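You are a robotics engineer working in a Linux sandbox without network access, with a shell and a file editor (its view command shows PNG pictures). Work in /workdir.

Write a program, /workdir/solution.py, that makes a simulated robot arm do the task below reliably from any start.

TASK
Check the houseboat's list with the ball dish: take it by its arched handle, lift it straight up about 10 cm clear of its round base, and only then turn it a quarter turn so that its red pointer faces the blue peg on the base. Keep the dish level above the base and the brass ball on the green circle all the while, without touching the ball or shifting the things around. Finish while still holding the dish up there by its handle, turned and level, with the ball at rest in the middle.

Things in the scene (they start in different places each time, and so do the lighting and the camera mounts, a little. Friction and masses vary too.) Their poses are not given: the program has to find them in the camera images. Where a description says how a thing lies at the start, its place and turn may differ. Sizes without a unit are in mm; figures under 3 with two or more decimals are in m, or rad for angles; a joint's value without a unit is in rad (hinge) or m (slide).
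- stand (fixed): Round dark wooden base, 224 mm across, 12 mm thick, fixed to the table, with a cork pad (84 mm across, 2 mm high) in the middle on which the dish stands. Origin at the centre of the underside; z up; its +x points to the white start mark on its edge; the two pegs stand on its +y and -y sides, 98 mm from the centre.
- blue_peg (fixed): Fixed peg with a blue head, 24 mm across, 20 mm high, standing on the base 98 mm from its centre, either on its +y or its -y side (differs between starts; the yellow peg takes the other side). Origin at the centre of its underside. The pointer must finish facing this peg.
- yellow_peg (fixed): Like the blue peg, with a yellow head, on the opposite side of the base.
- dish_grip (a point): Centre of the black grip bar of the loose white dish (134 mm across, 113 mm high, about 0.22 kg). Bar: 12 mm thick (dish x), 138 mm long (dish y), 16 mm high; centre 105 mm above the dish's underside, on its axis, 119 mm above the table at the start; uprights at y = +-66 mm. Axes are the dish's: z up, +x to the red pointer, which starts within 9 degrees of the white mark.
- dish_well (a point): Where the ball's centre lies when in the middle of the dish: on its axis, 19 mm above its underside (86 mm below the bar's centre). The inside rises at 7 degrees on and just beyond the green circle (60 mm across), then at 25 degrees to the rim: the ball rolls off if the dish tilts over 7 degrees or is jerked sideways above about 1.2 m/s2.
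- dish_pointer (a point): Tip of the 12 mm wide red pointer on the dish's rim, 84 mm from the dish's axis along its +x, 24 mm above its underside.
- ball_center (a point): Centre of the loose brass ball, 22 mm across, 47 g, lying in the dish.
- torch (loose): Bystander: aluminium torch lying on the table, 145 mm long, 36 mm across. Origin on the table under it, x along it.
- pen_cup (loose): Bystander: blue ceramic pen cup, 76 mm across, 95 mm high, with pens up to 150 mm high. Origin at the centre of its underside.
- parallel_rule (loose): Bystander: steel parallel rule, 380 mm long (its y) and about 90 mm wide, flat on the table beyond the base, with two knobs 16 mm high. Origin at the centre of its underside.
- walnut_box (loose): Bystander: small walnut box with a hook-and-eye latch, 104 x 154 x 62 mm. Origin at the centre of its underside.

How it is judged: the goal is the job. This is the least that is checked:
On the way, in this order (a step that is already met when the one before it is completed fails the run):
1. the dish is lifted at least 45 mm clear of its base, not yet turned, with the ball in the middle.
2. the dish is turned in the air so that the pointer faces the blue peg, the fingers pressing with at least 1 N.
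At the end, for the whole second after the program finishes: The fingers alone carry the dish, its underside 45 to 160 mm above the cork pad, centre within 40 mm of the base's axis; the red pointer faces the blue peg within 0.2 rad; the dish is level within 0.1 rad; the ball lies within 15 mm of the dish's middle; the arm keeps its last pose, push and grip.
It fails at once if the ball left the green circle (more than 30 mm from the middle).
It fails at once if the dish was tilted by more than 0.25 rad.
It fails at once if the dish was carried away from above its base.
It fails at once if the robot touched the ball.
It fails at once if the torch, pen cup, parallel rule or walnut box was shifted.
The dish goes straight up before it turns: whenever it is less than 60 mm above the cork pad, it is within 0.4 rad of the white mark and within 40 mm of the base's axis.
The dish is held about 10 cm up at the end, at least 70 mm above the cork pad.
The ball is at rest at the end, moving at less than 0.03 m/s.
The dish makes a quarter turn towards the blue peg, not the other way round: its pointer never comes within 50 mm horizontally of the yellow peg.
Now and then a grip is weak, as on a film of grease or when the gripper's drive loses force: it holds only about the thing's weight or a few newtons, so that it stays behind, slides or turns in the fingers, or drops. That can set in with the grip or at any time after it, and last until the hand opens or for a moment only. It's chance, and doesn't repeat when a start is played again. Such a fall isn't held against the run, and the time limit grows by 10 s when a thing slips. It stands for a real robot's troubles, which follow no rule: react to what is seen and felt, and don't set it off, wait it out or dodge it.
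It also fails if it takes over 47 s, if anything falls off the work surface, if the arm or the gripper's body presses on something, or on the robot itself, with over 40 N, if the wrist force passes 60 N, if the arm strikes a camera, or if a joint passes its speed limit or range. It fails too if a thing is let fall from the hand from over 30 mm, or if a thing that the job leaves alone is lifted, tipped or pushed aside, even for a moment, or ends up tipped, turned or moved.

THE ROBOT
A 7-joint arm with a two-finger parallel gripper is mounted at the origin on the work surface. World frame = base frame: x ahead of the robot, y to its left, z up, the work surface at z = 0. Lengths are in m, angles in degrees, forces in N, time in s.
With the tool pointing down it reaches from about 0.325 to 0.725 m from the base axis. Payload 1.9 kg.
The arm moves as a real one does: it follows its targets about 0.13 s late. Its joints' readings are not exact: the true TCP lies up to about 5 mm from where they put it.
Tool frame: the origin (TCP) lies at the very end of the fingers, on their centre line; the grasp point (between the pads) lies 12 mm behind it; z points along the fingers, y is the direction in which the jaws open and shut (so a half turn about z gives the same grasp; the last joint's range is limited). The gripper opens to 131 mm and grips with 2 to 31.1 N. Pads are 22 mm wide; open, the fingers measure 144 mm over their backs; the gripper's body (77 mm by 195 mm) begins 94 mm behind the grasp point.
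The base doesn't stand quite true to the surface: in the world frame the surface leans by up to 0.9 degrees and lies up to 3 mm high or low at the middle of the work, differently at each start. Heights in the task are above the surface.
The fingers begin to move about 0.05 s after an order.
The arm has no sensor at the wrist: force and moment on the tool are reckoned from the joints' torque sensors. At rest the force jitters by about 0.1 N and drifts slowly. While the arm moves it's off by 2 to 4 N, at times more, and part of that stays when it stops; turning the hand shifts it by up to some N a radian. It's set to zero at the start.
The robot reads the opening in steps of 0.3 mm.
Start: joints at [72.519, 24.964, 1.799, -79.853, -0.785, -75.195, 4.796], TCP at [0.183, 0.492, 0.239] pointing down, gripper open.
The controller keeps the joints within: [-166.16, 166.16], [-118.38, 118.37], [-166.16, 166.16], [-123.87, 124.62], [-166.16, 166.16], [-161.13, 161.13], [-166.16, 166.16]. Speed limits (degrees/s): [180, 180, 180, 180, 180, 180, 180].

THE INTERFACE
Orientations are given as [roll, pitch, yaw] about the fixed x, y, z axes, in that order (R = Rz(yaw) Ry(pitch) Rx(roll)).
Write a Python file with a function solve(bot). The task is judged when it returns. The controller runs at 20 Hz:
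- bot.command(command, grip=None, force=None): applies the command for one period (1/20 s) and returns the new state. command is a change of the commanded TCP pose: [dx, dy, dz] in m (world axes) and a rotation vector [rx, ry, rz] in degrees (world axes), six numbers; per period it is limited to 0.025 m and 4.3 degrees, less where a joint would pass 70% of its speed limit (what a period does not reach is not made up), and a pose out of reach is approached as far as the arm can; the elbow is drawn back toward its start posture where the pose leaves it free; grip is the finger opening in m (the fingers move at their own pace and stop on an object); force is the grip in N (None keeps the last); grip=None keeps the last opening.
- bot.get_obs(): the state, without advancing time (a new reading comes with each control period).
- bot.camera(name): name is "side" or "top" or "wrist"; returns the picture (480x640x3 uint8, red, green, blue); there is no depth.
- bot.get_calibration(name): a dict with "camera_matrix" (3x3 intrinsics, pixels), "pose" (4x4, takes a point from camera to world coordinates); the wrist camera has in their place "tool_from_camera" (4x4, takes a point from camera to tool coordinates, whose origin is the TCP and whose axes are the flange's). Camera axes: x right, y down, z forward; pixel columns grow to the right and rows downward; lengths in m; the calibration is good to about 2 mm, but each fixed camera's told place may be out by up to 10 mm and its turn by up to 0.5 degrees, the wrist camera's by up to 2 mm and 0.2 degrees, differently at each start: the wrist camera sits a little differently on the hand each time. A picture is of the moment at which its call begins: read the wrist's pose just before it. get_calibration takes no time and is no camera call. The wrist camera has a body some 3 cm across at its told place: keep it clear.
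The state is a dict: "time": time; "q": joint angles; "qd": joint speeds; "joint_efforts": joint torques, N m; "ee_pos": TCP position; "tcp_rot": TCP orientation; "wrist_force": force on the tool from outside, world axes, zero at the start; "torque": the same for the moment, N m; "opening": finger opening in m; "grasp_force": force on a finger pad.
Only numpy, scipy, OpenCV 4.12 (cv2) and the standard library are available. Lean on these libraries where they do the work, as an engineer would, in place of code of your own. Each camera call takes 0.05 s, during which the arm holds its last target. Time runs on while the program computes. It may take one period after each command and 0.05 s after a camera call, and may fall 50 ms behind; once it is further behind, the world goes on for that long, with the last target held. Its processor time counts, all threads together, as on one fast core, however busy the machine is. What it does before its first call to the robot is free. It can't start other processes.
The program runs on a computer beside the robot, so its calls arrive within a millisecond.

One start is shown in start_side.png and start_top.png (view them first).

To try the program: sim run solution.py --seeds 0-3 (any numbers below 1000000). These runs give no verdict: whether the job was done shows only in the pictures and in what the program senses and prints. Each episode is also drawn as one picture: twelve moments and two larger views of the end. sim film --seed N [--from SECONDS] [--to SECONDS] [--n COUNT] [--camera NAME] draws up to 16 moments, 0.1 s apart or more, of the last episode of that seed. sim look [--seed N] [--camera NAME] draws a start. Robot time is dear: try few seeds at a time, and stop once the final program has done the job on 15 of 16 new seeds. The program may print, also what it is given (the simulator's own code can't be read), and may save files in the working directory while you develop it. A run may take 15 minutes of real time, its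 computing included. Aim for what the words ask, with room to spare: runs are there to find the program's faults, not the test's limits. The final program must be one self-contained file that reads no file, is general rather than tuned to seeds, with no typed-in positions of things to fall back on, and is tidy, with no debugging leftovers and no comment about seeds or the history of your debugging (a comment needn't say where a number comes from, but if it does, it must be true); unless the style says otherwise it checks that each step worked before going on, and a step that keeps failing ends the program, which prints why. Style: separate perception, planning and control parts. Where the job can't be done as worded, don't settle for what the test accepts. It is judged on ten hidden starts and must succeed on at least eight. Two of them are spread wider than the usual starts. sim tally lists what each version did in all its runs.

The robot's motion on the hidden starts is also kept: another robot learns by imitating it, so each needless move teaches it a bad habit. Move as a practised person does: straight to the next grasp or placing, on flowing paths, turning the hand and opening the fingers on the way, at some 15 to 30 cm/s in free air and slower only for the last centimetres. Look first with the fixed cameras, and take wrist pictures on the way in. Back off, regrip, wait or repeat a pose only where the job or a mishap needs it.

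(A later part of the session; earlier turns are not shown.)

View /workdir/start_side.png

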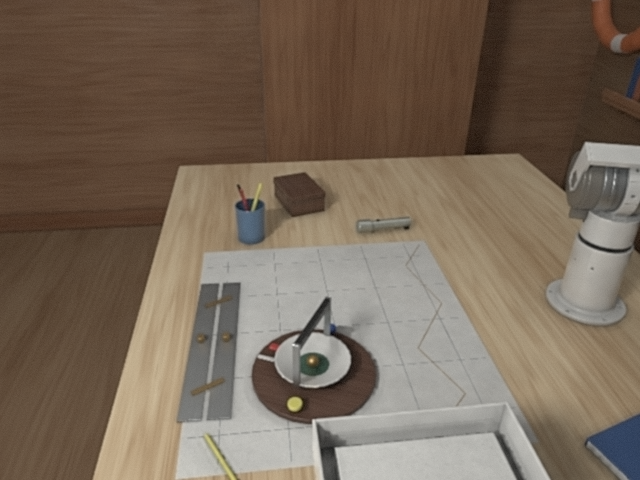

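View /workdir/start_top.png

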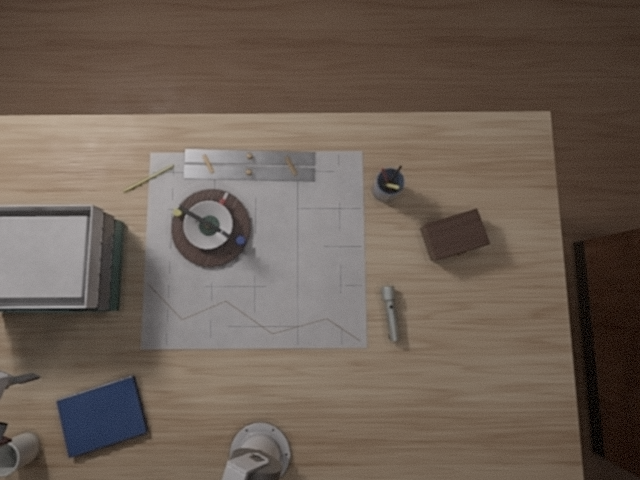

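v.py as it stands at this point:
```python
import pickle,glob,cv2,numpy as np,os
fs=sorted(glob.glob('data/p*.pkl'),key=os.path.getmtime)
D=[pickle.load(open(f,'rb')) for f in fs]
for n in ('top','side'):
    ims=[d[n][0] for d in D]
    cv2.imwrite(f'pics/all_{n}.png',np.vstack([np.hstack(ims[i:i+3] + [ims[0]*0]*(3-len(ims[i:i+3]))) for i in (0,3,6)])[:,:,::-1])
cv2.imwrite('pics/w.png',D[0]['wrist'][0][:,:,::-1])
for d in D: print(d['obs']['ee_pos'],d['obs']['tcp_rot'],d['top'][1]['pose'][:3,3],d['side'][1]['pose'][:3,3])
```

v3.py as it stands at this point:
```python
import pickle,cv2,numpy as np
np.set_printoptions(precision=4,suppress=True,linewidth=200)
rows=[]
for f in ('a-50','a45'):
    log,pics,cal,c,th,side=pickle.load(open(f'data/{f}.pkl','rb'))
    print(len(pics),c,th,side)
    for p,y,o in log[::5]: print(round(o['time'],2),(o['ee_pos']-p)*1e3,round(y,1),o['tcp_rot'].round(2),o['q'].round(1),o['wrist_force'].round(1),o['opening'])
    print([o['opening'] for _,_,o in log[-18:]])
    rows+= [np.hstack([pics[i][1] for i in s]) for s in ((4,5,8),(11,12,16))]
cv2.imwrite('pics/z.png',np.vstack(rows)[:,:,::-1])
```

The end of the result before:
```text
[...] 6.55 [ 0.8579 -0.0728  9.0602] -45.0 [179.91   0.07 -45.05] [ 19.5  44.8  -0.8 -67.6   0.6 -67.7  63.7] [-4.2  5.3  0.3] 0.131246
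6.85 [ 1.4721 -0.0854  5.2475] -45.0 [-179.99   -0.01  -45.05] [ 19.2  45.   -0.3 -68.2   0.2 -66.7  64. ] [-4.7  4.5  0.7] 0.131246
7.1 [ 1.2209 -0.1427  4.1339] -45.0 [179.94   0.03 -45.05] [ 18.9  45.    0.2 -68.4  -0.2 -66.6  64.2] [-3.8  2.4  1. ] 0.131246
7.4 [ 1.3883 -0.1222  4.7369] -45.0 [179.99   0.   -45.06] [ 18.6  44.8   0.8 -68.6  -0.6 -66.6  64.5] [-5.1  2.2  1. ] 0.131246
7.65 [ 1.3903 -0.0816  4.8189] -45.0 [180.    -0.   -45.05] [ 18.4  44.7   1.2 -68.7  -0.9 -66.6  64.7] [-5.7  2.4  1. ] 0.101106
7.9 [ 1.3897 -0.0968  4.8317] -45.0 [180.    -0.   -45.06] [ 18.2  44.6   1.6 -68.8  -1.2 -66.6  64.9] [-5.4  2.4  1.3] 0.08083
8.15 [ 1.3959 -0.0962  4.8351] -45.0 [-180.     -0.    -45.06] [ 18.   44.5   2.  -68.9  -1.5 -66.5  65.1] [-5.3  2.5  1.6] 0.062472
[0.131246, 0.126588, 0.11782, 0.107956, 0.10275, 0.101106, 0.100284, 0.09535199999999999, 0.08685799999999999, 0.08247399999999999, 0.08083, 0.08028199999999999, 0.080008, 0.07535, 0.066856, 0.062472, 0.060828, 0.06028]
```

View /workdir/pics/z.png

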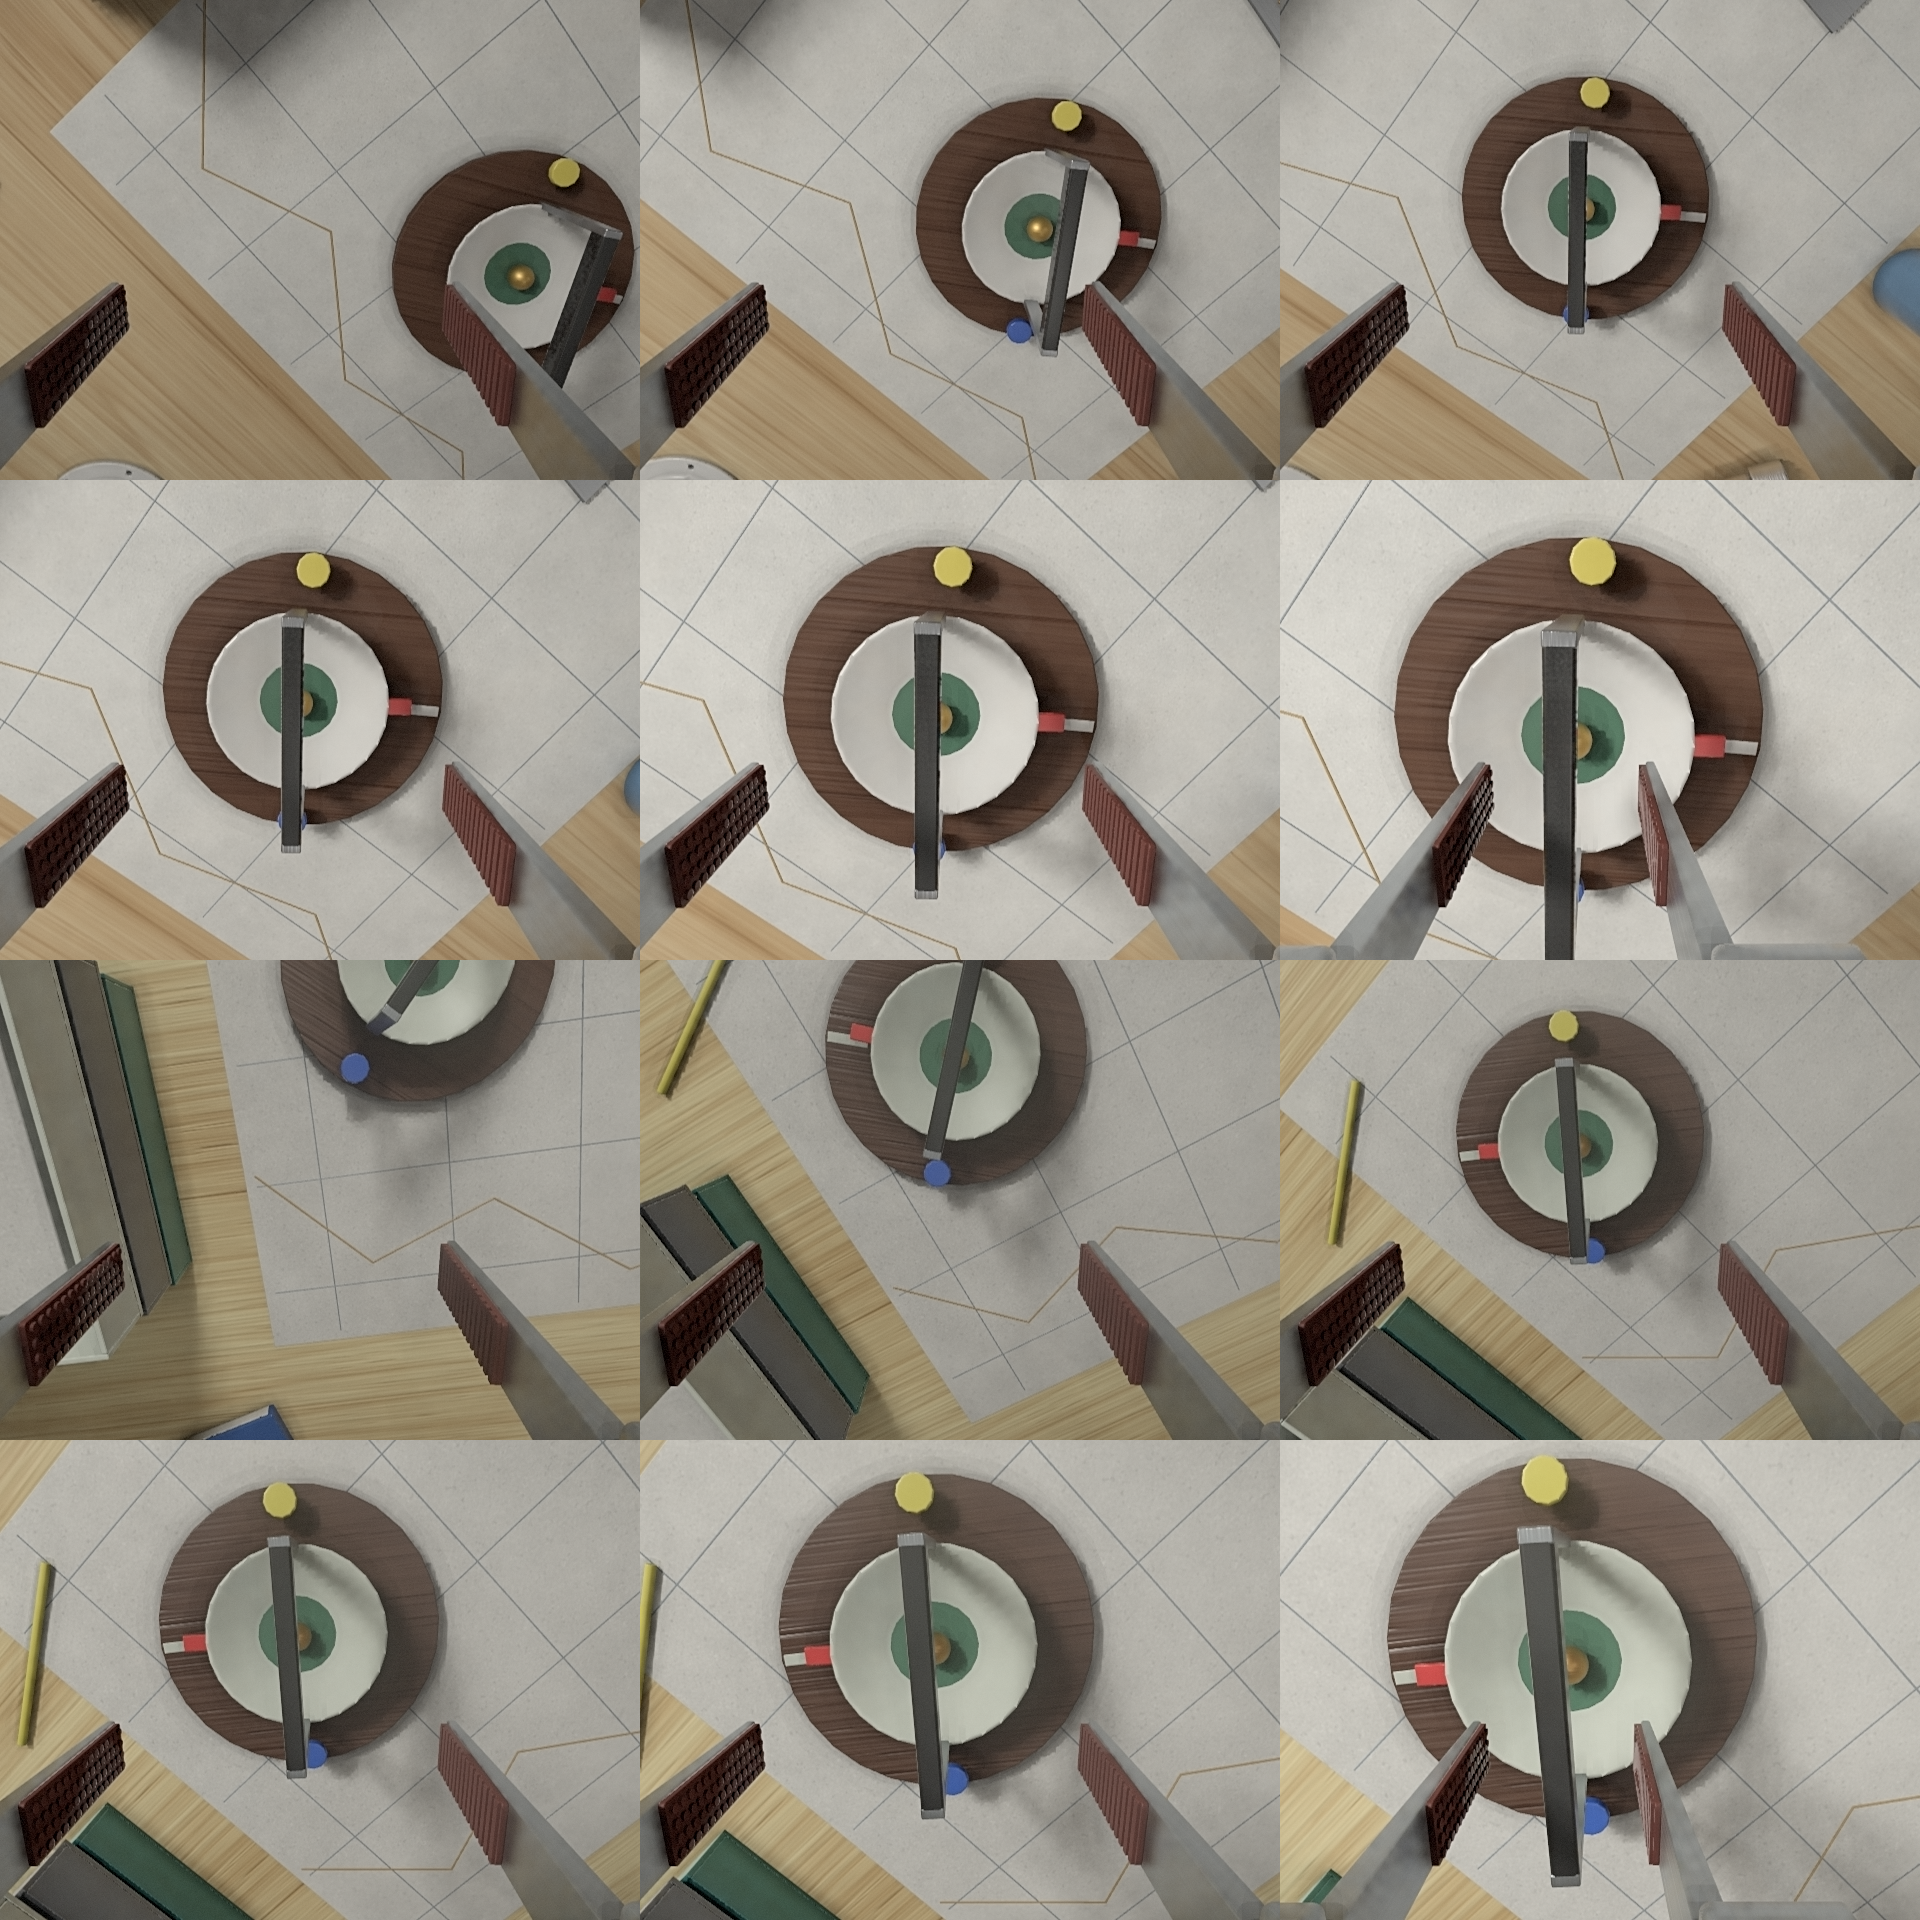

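```bash
cd /workdir; cat > part1.py <<'E'
"""Lift the ball dish by its handle, turn it to the blue peg and hold it there.

The top camera finds the stand and the pegs. The wrist camera fits a model of the dish on the
way in, and keeps watching it in the fingers, so that a slip leads to a fresh grip.
Lengths are in m and angles in rad. A hand pose is the array [x, y, z, yaw], pointing down.
"""
from dataclasses import dataclass

import cv2
import numpy as np
from scipy.ndimage import gaussian_filter1d
from scipy.optimize import least_squares
from scipy.spatial.transform import Rotation

cv2.setNumThreads(1)

# The stand; heights above the table.
STAND_RADIUS = 0.112
PAD_TOP = 0.014
PEG_CIRCLE, PEG_TOP = 0.098, 0.032

# The dish; heights above its underside.
RIM_RADIUS, RIM_Z = 0.067, 0.027
GREEN_RADIUS, GREEN_Z = 0.030, 0.012
POINTER_TIP, POINTER_HALF_WIDTH, POINTER_Z = 0.084, 0.006, 0.026
BAR_Z, BAR_HALF_THICK, BAR_HALF_HEIGHT = 0.105, 0.006, 0.008
BAR_HALF_BLACK, BAR_HALF_LENGTH = 0.063, 0.069
WELL_Z = 0.019


class Failure(Exception):
    """The job cannot go on."""


def wrap(angle):
    return (angle + np.pi) % (2 * np.pi) - np.pi


def frame(position, rotation):
    pose = np.eye(4)
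    pose[:3, :3], pose[:3, 3] = rotation.as_matrix(), position
    return pose


def transform(pose, points):
    return np.asarray(points) @ pose[:3, :3].T + pose[:3, 3]


def heading(pose):
    return np.arctan2(pose[1, 0], pose[0, 0])


def tilt(pose):
    return np.arccos(min(pose[2, 2], 1.0))


# ---------------------------------------------------------------------------- perception

@dataclass
class View:
    """A picture with its camera's pose; a wrist picture also knows the hand's state."""
    image: np.ndarray
    matrix: np.ndarray
    pose: np.ndarray
    tool: np.ndarray = None
    opening: float = None

    def project(self, points):
        local = (np.asarray(points) - self.pose[:3, 3]) @ self.pose[:3, :3]
        return (local @ self.matrix.T)[..., :2] / local[..., 2:]

    def pixels(self, uv):
        """Colours at a 2-D array of image places; black outside the picture."""
        return cv2.remap(self.image, uv.astype(np.float32), None, cv2.INTER_LINEAR).astype(np.float32)

    def patch(self, pose, height, half_size, step):
        """A square of the plane z = height of a frame, seen straight on: (xy places, colours)."""
        axis = np.arange(-half_size, half_size + step / 2, step)
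        x, y = np.meshgrid(axis, axis)
        places = np.dstack([x, y, np.full_like(x, height)])
        return places[..., :2], self.pixels(self.project(transform(pose, places)))

    def ring(self, centre, radii):
        """Mean colour for each degree around a level ring, less the ring's median colour."""
        angles = np.radians(np.arange(360))
        spokes = np.column_stack([np.cos(angles), np.sin(angles), np.zeros(360)])
        points = centre + np.linspace(*radii, 7)[:, None, None] * spokes
        colours = self.pixels(self.project(points)).mean(axis=0)
        return colours - np.median(colours, axis=0)

    def box_mask(self, pose, boxes):
        """Where the picture is covered by boxes, each given by its x, y and z spans in a frame."""
        mask = np.zeros(self.image.shape[:2], np.uint8)
        for spans in boxes:
            corners = np.stack(np.meshgrid(*spans), axis=-1).reshape(-1, 3)
            outline = cv2.convexHull(self.project(transform(pose, corners)).astype(np.int32))
            cv2.fillConvexPoly(mask, outline, 1)
        return mask


@dataclass
class Stand:
    centre: np.ndarray      # middle of the cork pad's top
    blue_heading: float     # direction from there to the blue peg


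def ring_peak(score, width):
    """Angle and height of the highest peak of a score given for each degree."""
    smooth = gaussian_filter1d(score, width, mode="wrap")
    return wrap(np.radians(smooth.argmax())), smooth.max()


def find_stand(view):
    """Find the stand in the top picture, as a dark ring round the white dish, and its pegs."""
    step, reach, height = 0.002, 0.9, PAD_TOP + 0.01
    places, colours = view.patch(np.eye(4), height, reach, step)
    half = round((STAND_RADIUS + 0.012) / step)
    radius = step * np.hypot(*np.mgrid[-half:half + 1, -half:half + 1])
    bright = ((radius > GREEN_RADIUS) & (radius < RIM_RADIUS)) | (radius > STAND_RADIUS)
    match = cv2.matchTemplate(colours.mean(axis=2), bright.astype(np.float32), cv2.TM_CCOEFF_NORMED)
    _, score, _, (column, row) = cv2.minMaxLoc(match)
    xy = places[row + half, column + half]

    colours = view.ring(np.append(xy, PEG_TOP), (PEG_CIRCLE - 0.009, PEG_CIRCLE + 0.009))
    blueness = colours @ [-0.5, -0.5, 1.0]
    # The yellow peg, half a turn on, is the least blue thing on the ring.
    blue_heading, contrast = ring_peak(blueness - np.roll(blueness, 180), 4)
    if score < 0.5 or contrast < 15:
        return None
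    return Stand(np.append(xy, PAD_TOP), blue_heading)


def spot_dish(view, near):
    """Rough pose of a dish standing near a point, from its green circle and its red pointer."""
    places, colours = view.patch(frame(near, Rotation.identity()), GREEN_Z, 0.08, 0.001)
    red, green, blue = np.moveaxis(colours, 2, 0)
    is_green = (green > 1.2 * red + 4) & (green > blue)
    if is_green.sum() < 400:
        return None
    position = near + np.append(places[is_green].mean(axis=0), 0.0)
    colours = view.ring(position + [0, 0, POINTER_Z], (RIM_RADIUS + 0.002, POINTER_TIP - 0.002))
    yaw, contrast = ring_peak(colours @ [1.0, -0.5, -0.5], 3)
    return frame(position, Rotation.from_euler("z", yaw)) if contrast > 8 else None


def dish_edges(eye):
    """The dish's outlines as seen from a point in its frame.

    Returns points, their anticlockwise tangents, the colour mix that rises outwards across
    the edge, and the name of the part that each belongs to.
    """
    rows = []

    def circle(part, radius, z, count, mix):
        for a in np.linspace(0, 2 * np.pi, count, endpoint=False):
            rows.append(([radius * np.cos(a), radius * np.sin(a), z], [-np.sin(a), np.cos(a), 0], mix, part))

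    def line(part, start, end, count, mix):
        along = np.subtract(end, start) / np.linalg.norm(np.subtract(end, start))
        rows.extend((point, along, mix, part) for point in np.linspace(start, end, count))

    circle("rim", RIM_RADIUS, RIM_Z, 61, (0, 0, -1))
    circle("green", GREEN_RADIUS, GREEN_Z, 31, (1, 0, 0))
    top = BAR_Z + BAR_HALF_HEIGHT
    for s in (1, -1):
        x, y = s * BAR_HALF_THICK, s * (BAR_HALF_BLACK - 0.005)
        side_is_seen = s * eye[0] > BAR_HALF_THICK
        z = BAR_Z - BAR_HALF_HEIGHT if side_is_seen else top
        line("bar", (x, -y, z), (x, y, z), 25, (0, 1, 0))
        line("bar", (x / 2, s * BAR_HALF_BLACK, top), (-x / 2, s * BAR_HALF_BLACK, top), 4, (0, 1, 0))
        ends = [(x, -s * POINTER_HALF_WIDTH, POINTER_Z) for x in (RIM_RADIUS + 0.004, POINTER_TIP - 0.003)]
        line("pointer", *ends[::s], 4, (-1, 1, 0))
    return [np.array(column) for column in zip(*rows)]


def match_edges(view, pose, search, parts):
    """Look for the model's edges up to `search` pixels from where `pose` puts them.

    Returns the matched model points, their image normals, their image places, their parts.
    """
    points, tangents, mixes, names = dish_edges(transform(np.linalg.inv(pose), view.pose[:3, 3]))
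    uv = view.project(transform(pose, points))
    along = view.project(transform(pose, points + 1e-3 * tangents)) - uv
    normals = np.column_stack([-along[:, 1], along[:, 0]]) / np.linalg.norm(along, axis=1)[:, None]
    offsets = np.arange(-search, search + 0.25, 0.5)
    profiles = np.einsum("ijk,ik->ij", view.pixels(uv[:, None] + offsets[:, None] * normals[:, None]), mixes)
    slopes = 2 * gaussian_filter1d(profiles, 2, axis=1, order=1, mode="nearest")
    found = uv + offsets[slopes.argmax(axis=1)][:, None] * normals

    gap = view.opening / 2 - 0.002
    fingers = view.box_mask(view.tool, [((-0.014, 0.014), (s * gap, s * (gap + 0.016)), (-0.09, 0.003))
                                        for s in (1, -1)])
    wide = (-BAR_HALF_THICK - 0.002, BAR_HALF_THICK + 0.002)
    handle = view.box_mask(pose, [(wide, (-BAR_HALF_LENGTH, BAR_HALF_LENGTH),
                                   (BAR_Z - BAR_HALF_HEIGHT, BAR_Z + BAR_HALF_HEIGHT))])
    inner = np.clip(found, 4, np.array(fingers.shape[::-1]) - 5)
    column, row = inner.astype(int).T
    hidden = (inner != found).any(axis=1) | (fingers[row, column] > 0)
    hidden |= (handle[row, column] > 0) & (names != "bar")
    keep = np.isin(names, parts) & ~hidden & (slopes.max(axis=1) > 5)
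    return points[keep], normals[keep], found[keep], names[keep]


def fit_dish(view, guess):
    """Refine a dish pose against a wrist picture; None if the picture does not bear it out."""
    bowl = ("rim", "green", "pointer")
    pivot = np.array([0, 0, RIM_Z])

    def moved(change):
        turn = Rotation.from_rotvec(change[3:])
        return guess @ frame(change[:3] + pivot - turn.apply(pivot), turn)

    change = np.zeros(6)
    for search, parts, tilt_spread in ((20, bowl, 0.003), (12, bowl + ("bar",), 0.02), (4, bowl + ("bar",), 0.02)):
        points, normals, found, names = match_edges(view, moved(change), search, parts)
        if len(points) < 30:
            return None
        spread = np.array([0.05, 0.05, 0.05, tilt_spread, tilt_spread, 0.2])

        def residuals(c):
            misses = ((view.project(transform(moved(c), points)) - found) * normals).sum(axis=1)
            return np.append(misses, c / spread)

        fit = least_squares(residuals, change, loss="soft_l1", f_scale=search / 8,
                            x_scale=[1, 1, 1, 15, 15, 15], max_nfev=8, ftol=1e-3)
        change = fit.x
    agreeing = names[np.abs(fit.fun[:-6]) < 1.5]
    enough = all((agreeing == part).sum() >= least for part, least in (("rim", 18), ("green", 10), ("bar", 10)))
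    return moved(change) if enough else None


def find_ball(view, dish):
    """Place in the dish's xy plane of what the handle leaves visible of the ball, or None."""
    places, colours = view.patch(dish, WELL_Z, RIM_RADIUS, 0.001)
    red, green, blue = np.moveaxis(colours, 2, 0)
    brass = (red > 1.6 * blue + 10) & (green > 1.3 * blue + 5) & (red > 1.1 * green)
    brass &= np.linalg.norm(places, axis=2) < RIM_RADIUS - 0.015
    return places[brass].mean(axis=0) if brass.sum() >= 15 else None
E
cat > t1.py <<'E'
from part1 import *
import pickle,glob,os,time
np.set_printoptions(precision=2,suppress=True,linewidth=200)
for f in sorted(glob.glob('data/p*.pkl'),key=os.path.getmtime):
    im,c=pickle.load(open(f,'rb'))['top'];v=View(im,c['camera_matrix'],c['pose']);t=time.process_time();s=find_stand(v);d=spot_dish(v,s.centre)
    print(s.centre*1e3,np.degrees(s.blue_heading),d[:3,3]*1e3,np.degrees(heading(d)),time.process_time()-t)
def wv(o,im,cal):
    tool=frame(o['ee_pos'],Rotation.from_euler('xyz',o['tcp_rot'],degrees=True))
    return View(im,cal['camera_matrix'],tool@cal['tool_from_camera'],tool,o['opening'])
out=[]
for f in ('a-50','a45'):
    log,pics,cal,c,th,side=pickle.load(open(f'data/{f}.pkl','rb'))
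    for i,(o,im) in enumerate(pics[4:],4):
        v=wv(o,im,cal);t=time.process_time();g=spot_dish(v,np.append(c,PAD_TOP))
        if g is None: print(i,None);continue
        d=fit_dish(v,g);t=time.process_time()-t
        if d is None: print(i,'nofit');continue
        P,N,F,names=match_edges(v,d,4,('rim','green','bar','pointer'))
        r=((F-v.project(transform(d,P)))*N).sum(1)
        b=find_ball(v,d)
        print(i,g[:3,3]*1e3,round(np.degrees(heading(g)),1),transform(d,[0,0,BAR_Z])*1e3,Rotation.from_matrix(d[:3,:3]).as_euler('xyz',degrees=True),round(t,3),[(int((names==n).sum()),round(float(np.median(r[names==n])),2)) for n in ('rim','green','bar','pointer')],None if b is None else b*1e3)
        if i in(5,16):
            z=cv2.resize(im,None,fx=2,fy=2,interpolation=cv2.INTER_CUBIC)
            for p in v.project(transform(d,P)): cv2.circle(z,tuple(np.round(p*2+.5).astype(int)),2,(0,0,255),-1)
            for p in F: cv2.circle(z,tuple(np.round(p*2+.5).astype(int)),1,(255,0,0),-1)
            out.append(z[:900,200:1100])
cv2.imwrite('pics/z.png',np.vstack([np.hstack(out[:2]),np.hstack(out[2:])])[:,:,::-1])
E
OMP_NUM_THREADS=1 OPENBLAS_NUM_THREADS=1 python3 t1.py
```

View /workdir/pics/z.png

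```text
Traceback (most recent call last):
  File "/workdir/t1.py", line 6, in <module>
    print(s.centre*1e3,np.degrees(s.blue_heading),d[:3,3]*1e3,np.degrees(heading(d)),time.process_time()-t)
                                                  ~^^^^^^
TypeError: 'NoneType' object is not subscriptable
```

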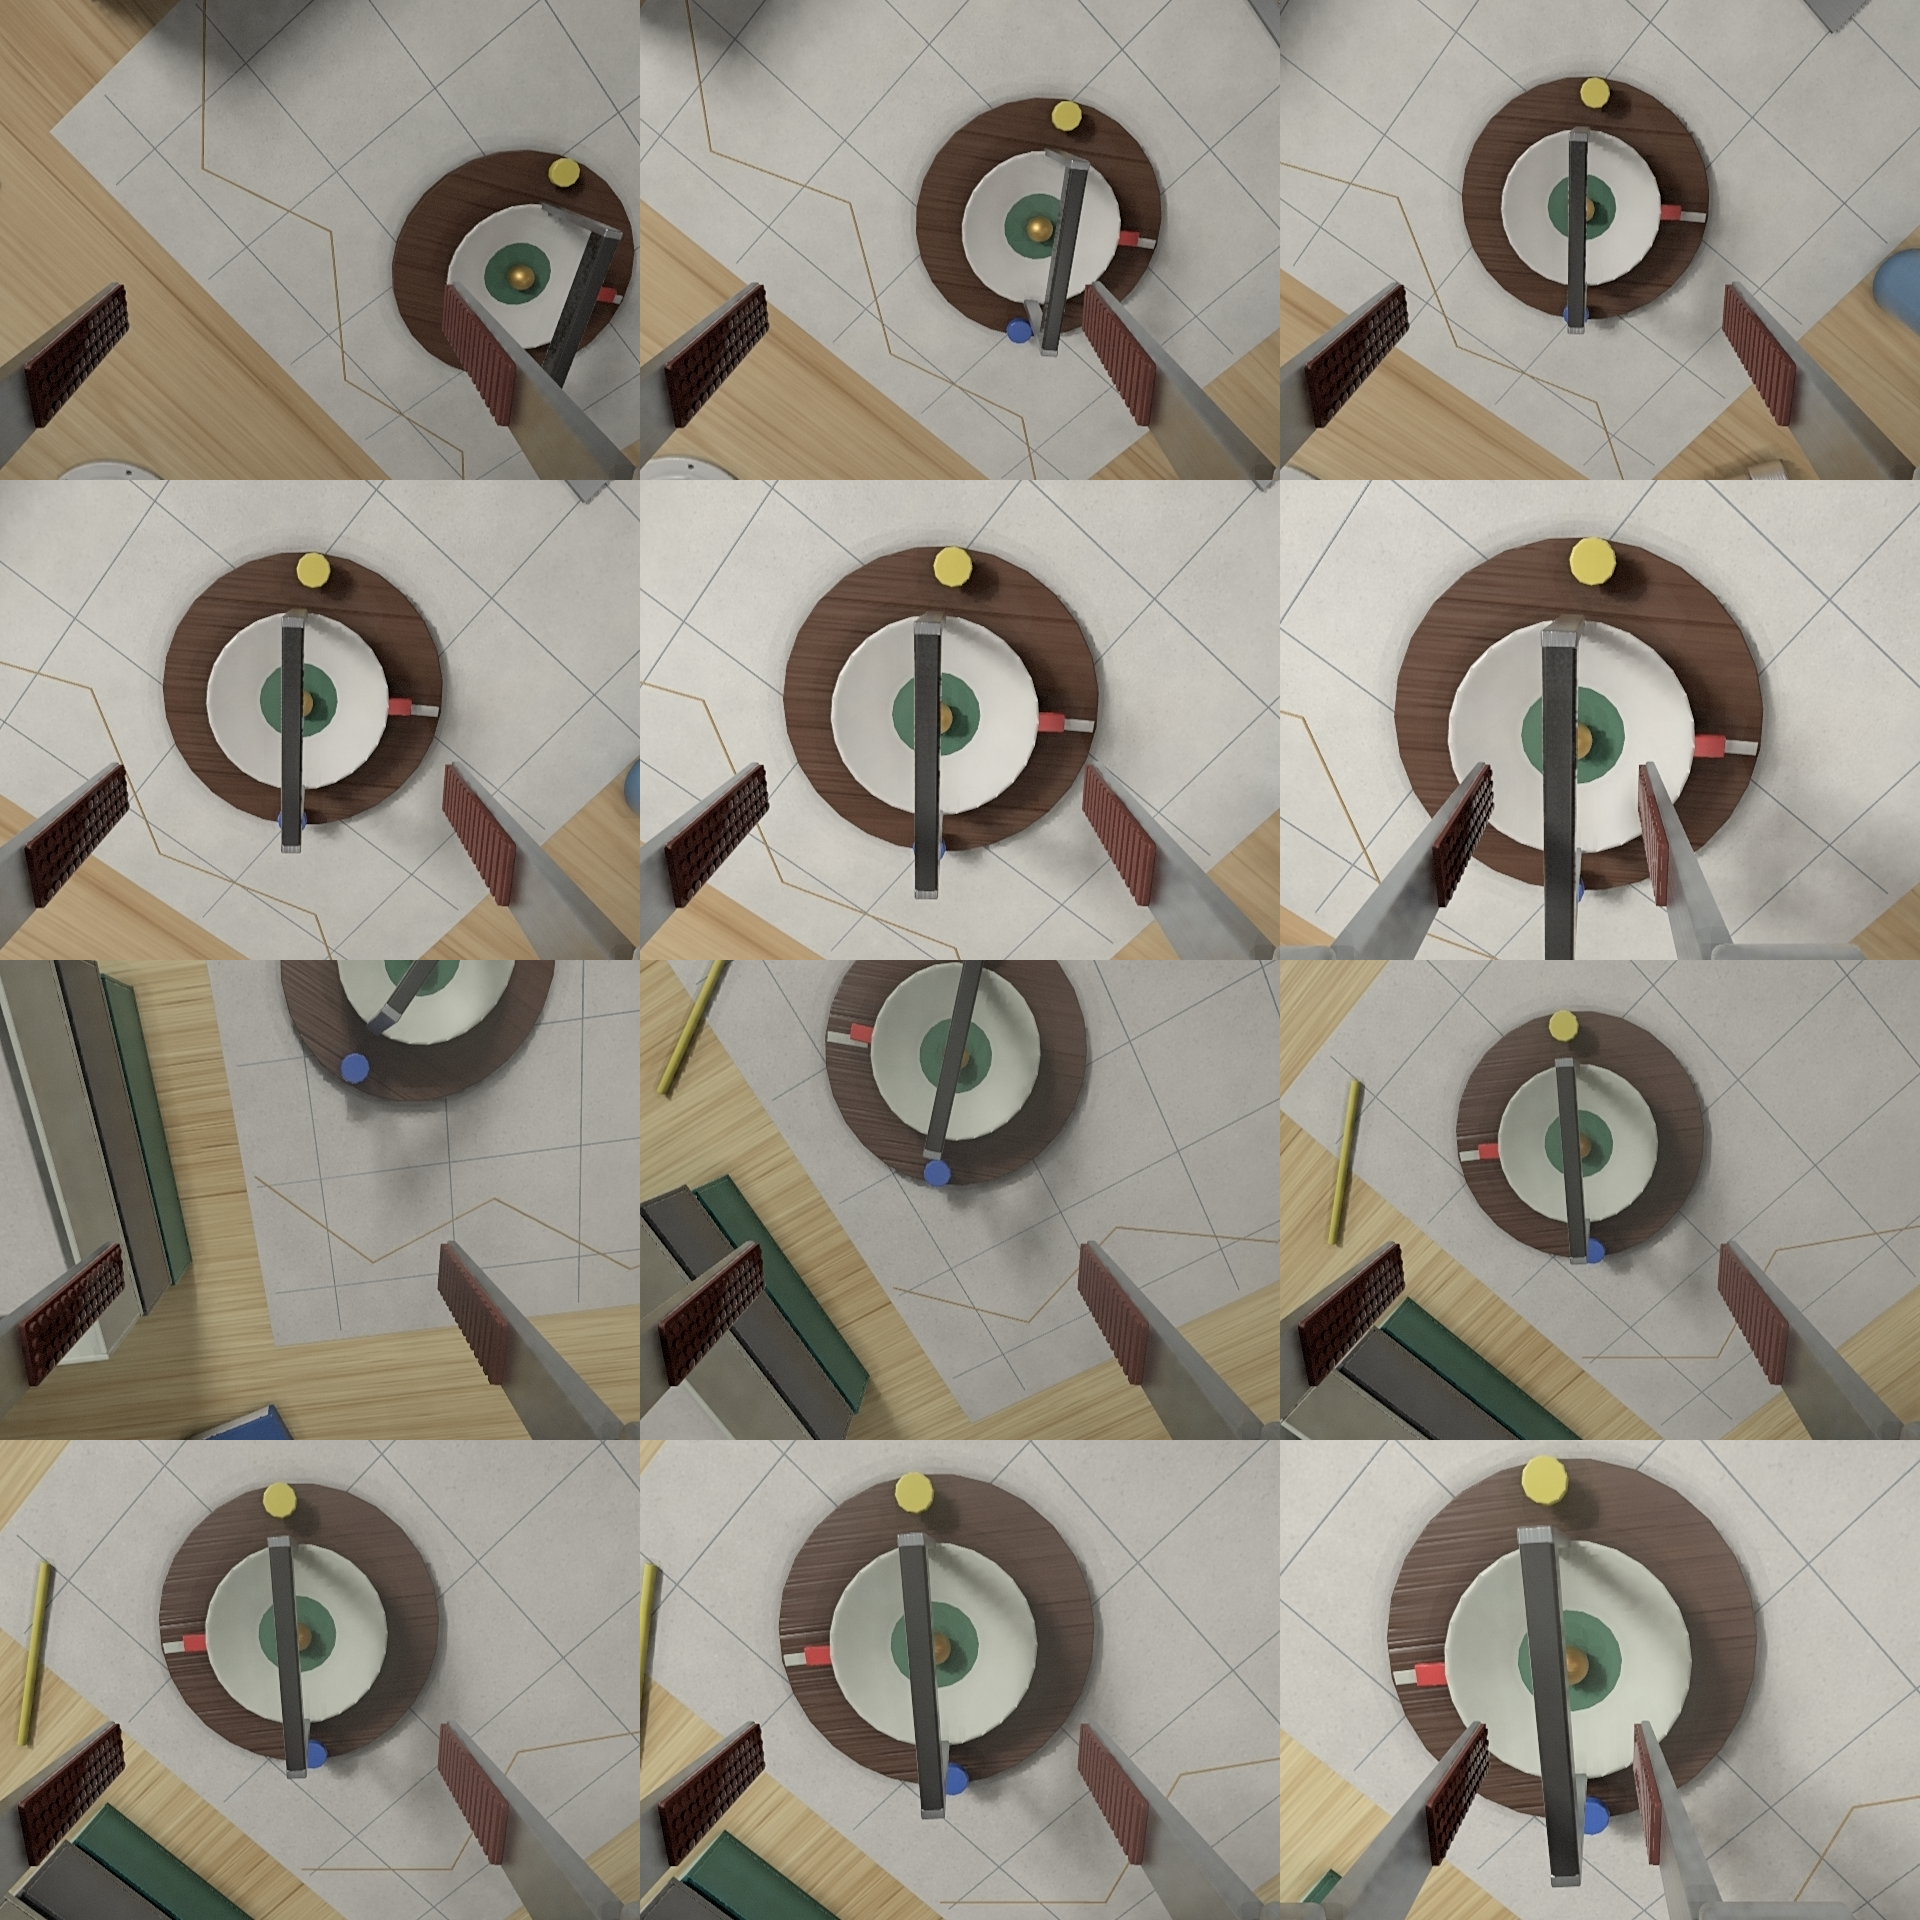

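```bash
cd /workdir; python3 - <<'E'
s=open('part1.py').read()
a=s.index('def spot_dish');b=s.index('def dish_edges')
s=s[:a]+'''def aim_dish(view, position):
    """Rough pose of a dish standing at a known place, from its red pointer."""
    colours = view.ring(position + [0, 0, POINTER_Z], (RIM_RADIUS + 0.002, POINTER_TIP - 0.002))
    yaw, contrast = ring_peak(colours @ [1.0, -0.5, -0.5], 3)
    return frame(position, Rotation.from_euler("z", yaw)) if contrast > 8 else None


def spot_dish(view, near):
    """Rough pose of a dish standing near a point, from its green circle in a wrist picture."""
    places, colours = view.patch(frame(near, Rotation.identity()), GREEN_Z, 0.08, 0.001)
    red, green, blue = np.moveaxis(colours, 2, 0)
    is_green = (green > 1.2 * red + 4) & (green > blue)
    if is_green.sum() < 400:
        return None
    return aim_dish(view, near + np.append(places[is_green].mean(axis=0), 0.0))


'''+s[b:]
open('part1.py','w').write(s)
E
sed -i 's/d=spot_dish(v,s.centre)/d=aim_dish(v,s.centre)/' t1.py; OMP_NUM_THREADS=1 OPENBLAS_NUM_THREADS=1 python3 t1.py
```

View /workdir/pics/z.png

```text
[510. -36.  14.] -145.99999999999997 [510. -36.  14.] -49.99999999999994 0.12653020000000004
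[ 532. -140.   14.] 99.99999999999999 [ 532. -140.   14.] 15.999999999999995 0.08372024
[590. -60.  14.] 43.0 [590. -60.  14.] -45.999999999999986 0.07011506
[602. 168.  14.] 140.99999999999997 [602. 168.  14.] 45.00000000000001 0.06531581999999991
[502.  60.  14.] -137.99999999999997 [502.  60.  14.] -39.000000000000014 0.06526100000000001
[474. 142.  14.] 65.00000000000003 [474. 142.  14.] -16.999999999999957 0.06826626999999996
[496. -84.  14.] 76.0 [496. -84.  14.] -8.00000000000001 0.06587227000000007
[616.  34.  14.] -120.00000000000001 [616.  34.  14.] -29.00000000000003 0.06664842999999998
4 nofit
5 [503.   -33.37  14.  ] -50.0 [509.16 -37.63 125.74] [  0.36  -0.08 -50.92] 0.013 [(50, 0.0), (20, -0.5), (48, -0.5), (8, 0.5)] [ 0.08 -0.26]
6 [507.16 -38.7   14.  ] -51.0 [508.97 -38.48 125.48] [  0.22   0.21 -51.1 ] 0.013 [(58, 0.0), (23, -0.5), (54, -0.5), (8, 0.5)] [-7.37 -0.37]
7 [509.25 -41.14  14.  ] -51.0 [508.75 -38.59 125.29] [  0.26   0.23 -51.23] 0.012 [(57, 0.0), (23, -0.5), (58, -0.5), (8, 0.25)] [ 5.7  -0.95]
8 [509.21 -41.12  14.  ] -51.0 [508.69 -38.52 125.21] [  0.25   0.23 -51.32] 0.013 [(57, 0.0), (23, -0.5), (55, -0.5), (8, 0.25)] [ 7.24 -0.68]
9 [509.43 -41.07  14.  ] -51.0 [508.73 -38.55 125.16] [  0.23   0.24 -51.15] 0.014 [(57, 0.0), (23, -0.5), (58, -0.5), (8, 0.5)] [ 5.9  -0.22]
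10 [509.42 -41.26  14.  ] -51.0 [508.67 -38.5  125.22] [  0.28   0.22 -51.29] 0.014 [(57, 0.0), (23, -0.5), (55, -0.5), (8, 0.25)] [ 5.69 -0.21]
11 [509.77 -41.69  14.  ] -51.0 [508.75 -38.56 125.12] [  0.22   0.3  -51.14] 0.013 [(58, 0.0), (23, -0.5), (58, -1.0), (8, 0.5)] [6.98 0.23]
12 [510.36 -42.65  14.  ] -51.0 [508.69 -38.4  124.98] [  0.13   0.21 -51.04] 0.013 [(58, 0.0), (21, -0.5), (58, -1.0), (8, 0.5)] [5.88 0.11]
13 [511.07 -43.56  14.  ] -51.0 [508.72 -38.5  124.89] [  0.12   0.29 -51.13] 0.013 [(57, 0.0), (21, -0.5), (58, -1.5), (8, 0.75)] [ 6.16 -0.5 ]
14 [511.39 -44.07  14.  ] -51.0 [508.69 -38.4  124.46] [  0.01   0.25 -51.15] 0.013 [(55, 0.0), (21, -0.5), (54, -1.5), (7, 1.0)] [ 6.15 -0.41]
15 [511.44 -44.06  14.  ] -51.0 [508.61 -38.37 124.58] [  0.06   0.21 -51.01] 0.014 [(55, 0.0), (21, -0.5), (53, -2.0), (7, 1.0)] [ 5.79 -0.35]
16 [511.42 -44.07  14.  ] -51.0 [508.68 -38.42 124.24] [  0.02   0.28 -51.18] 0.014 [(42, 0.0), (21, -0.5), (54, -1.25), (8, 0.75)] [ 6.08 -0.32]
4 None
5 [619.69 158.32  14.  ] 50.0 [616.43 159.21 120.2 ] [-0.55  0.1  48.13] 0.013 [(52, 0.0), (23, -0.5), (46, -0.5), (8, 0.0)] None
6 [615.94 154.37  14.  ] 49.0 [617.67 157.97 120.22] [ 0.39  0.15 48.08] 0.012 [(53, 0.0), (23, -0.5), (57, -0.5), (8, 0.0)] None
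7 [614.62 153.62  14.  ] 49.0 [617.53 157.91 120.05] [ 0.34  0.11 48.02] 0.013 [(53, 0.0), (23, -0.5), (57, -1.0), (8, 0.0)] None
8 [614.41 153.31  14.  ] 49.0 [617.49 157.95 120.14] [ 0.32  0.13 48.08] 0.015 [(53, 0.0), (23, -0.5), (58, -1.0), (8, 0.25)] None
9 [614.71 153.47  14.  ] 49.0 [617.46 157.86 120.1 ] [ 0.36  0.07 48.08] 0.014 [(53, 0.0), (23, -0.5), (58, -1.0), (8, 0.25)] [-5.56  1.06]
10 [614.33 153.32  14.  ] 49.0 [617.48 157.84 120.02] [ 0.4   0.11 48.07] 0.015 [(54, 0.0), (23, -0.5), (57, -1.0), (8, 0.0)] [-5.68  1.05]
11 [614.18 152.88  14.  ] 49.0 [617.42 157.88 119.92] [ 0.46  0.14 48.08] 0.015 [(53, 0.0), (21, -0.5), (58, -1.0), (8, 0.25)] [-5.17  0.6 ]
12 [613.1  152.08  14.  ] 49.0 [617.28 157.78 120.06] [ 0.55  0.13 48.01] 0.014 [(53, 0.0), (21, -0.5), (58, -1.5), (8, 0.25)] [-4.65  0.82]
13 [611.85 150.83  14.  ] 49.0 [617.08 157.74 119.99] [ 0.57  0.08 48.04] 0.017 [(51, 0.0), (19, -0.5), (58, -1.5), (8, 0.25)] [-4.17  0.52]
14 [611.25 150.16  14.  ] 49.0 [616.93 157.76 120.  ] [ 0.51  0.04 48.09] 0.015 [(51, 0.0), (19, -0.5), (53, -1.0), (8, 0.25)] [-4.01  0.62]
15 [610.98 150.09  14.  ] 49.0 [616.88 157.71 119.99] [ 0.53  0.02 48.05] 0.014 [(51, 0.0), (19, -0.5), (51, -1.0), (8, 0.25)] [-3.78  0.59]
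16 [610.97 150.1   14.  ] 49.0 [616.93 157.8  120.05] [ 0.51  0.07 48.02] 0.015 [(39, 0.0), (19, -0.5), (54, -1.0), (8, 0.25)] [-3.83  0.59]
```

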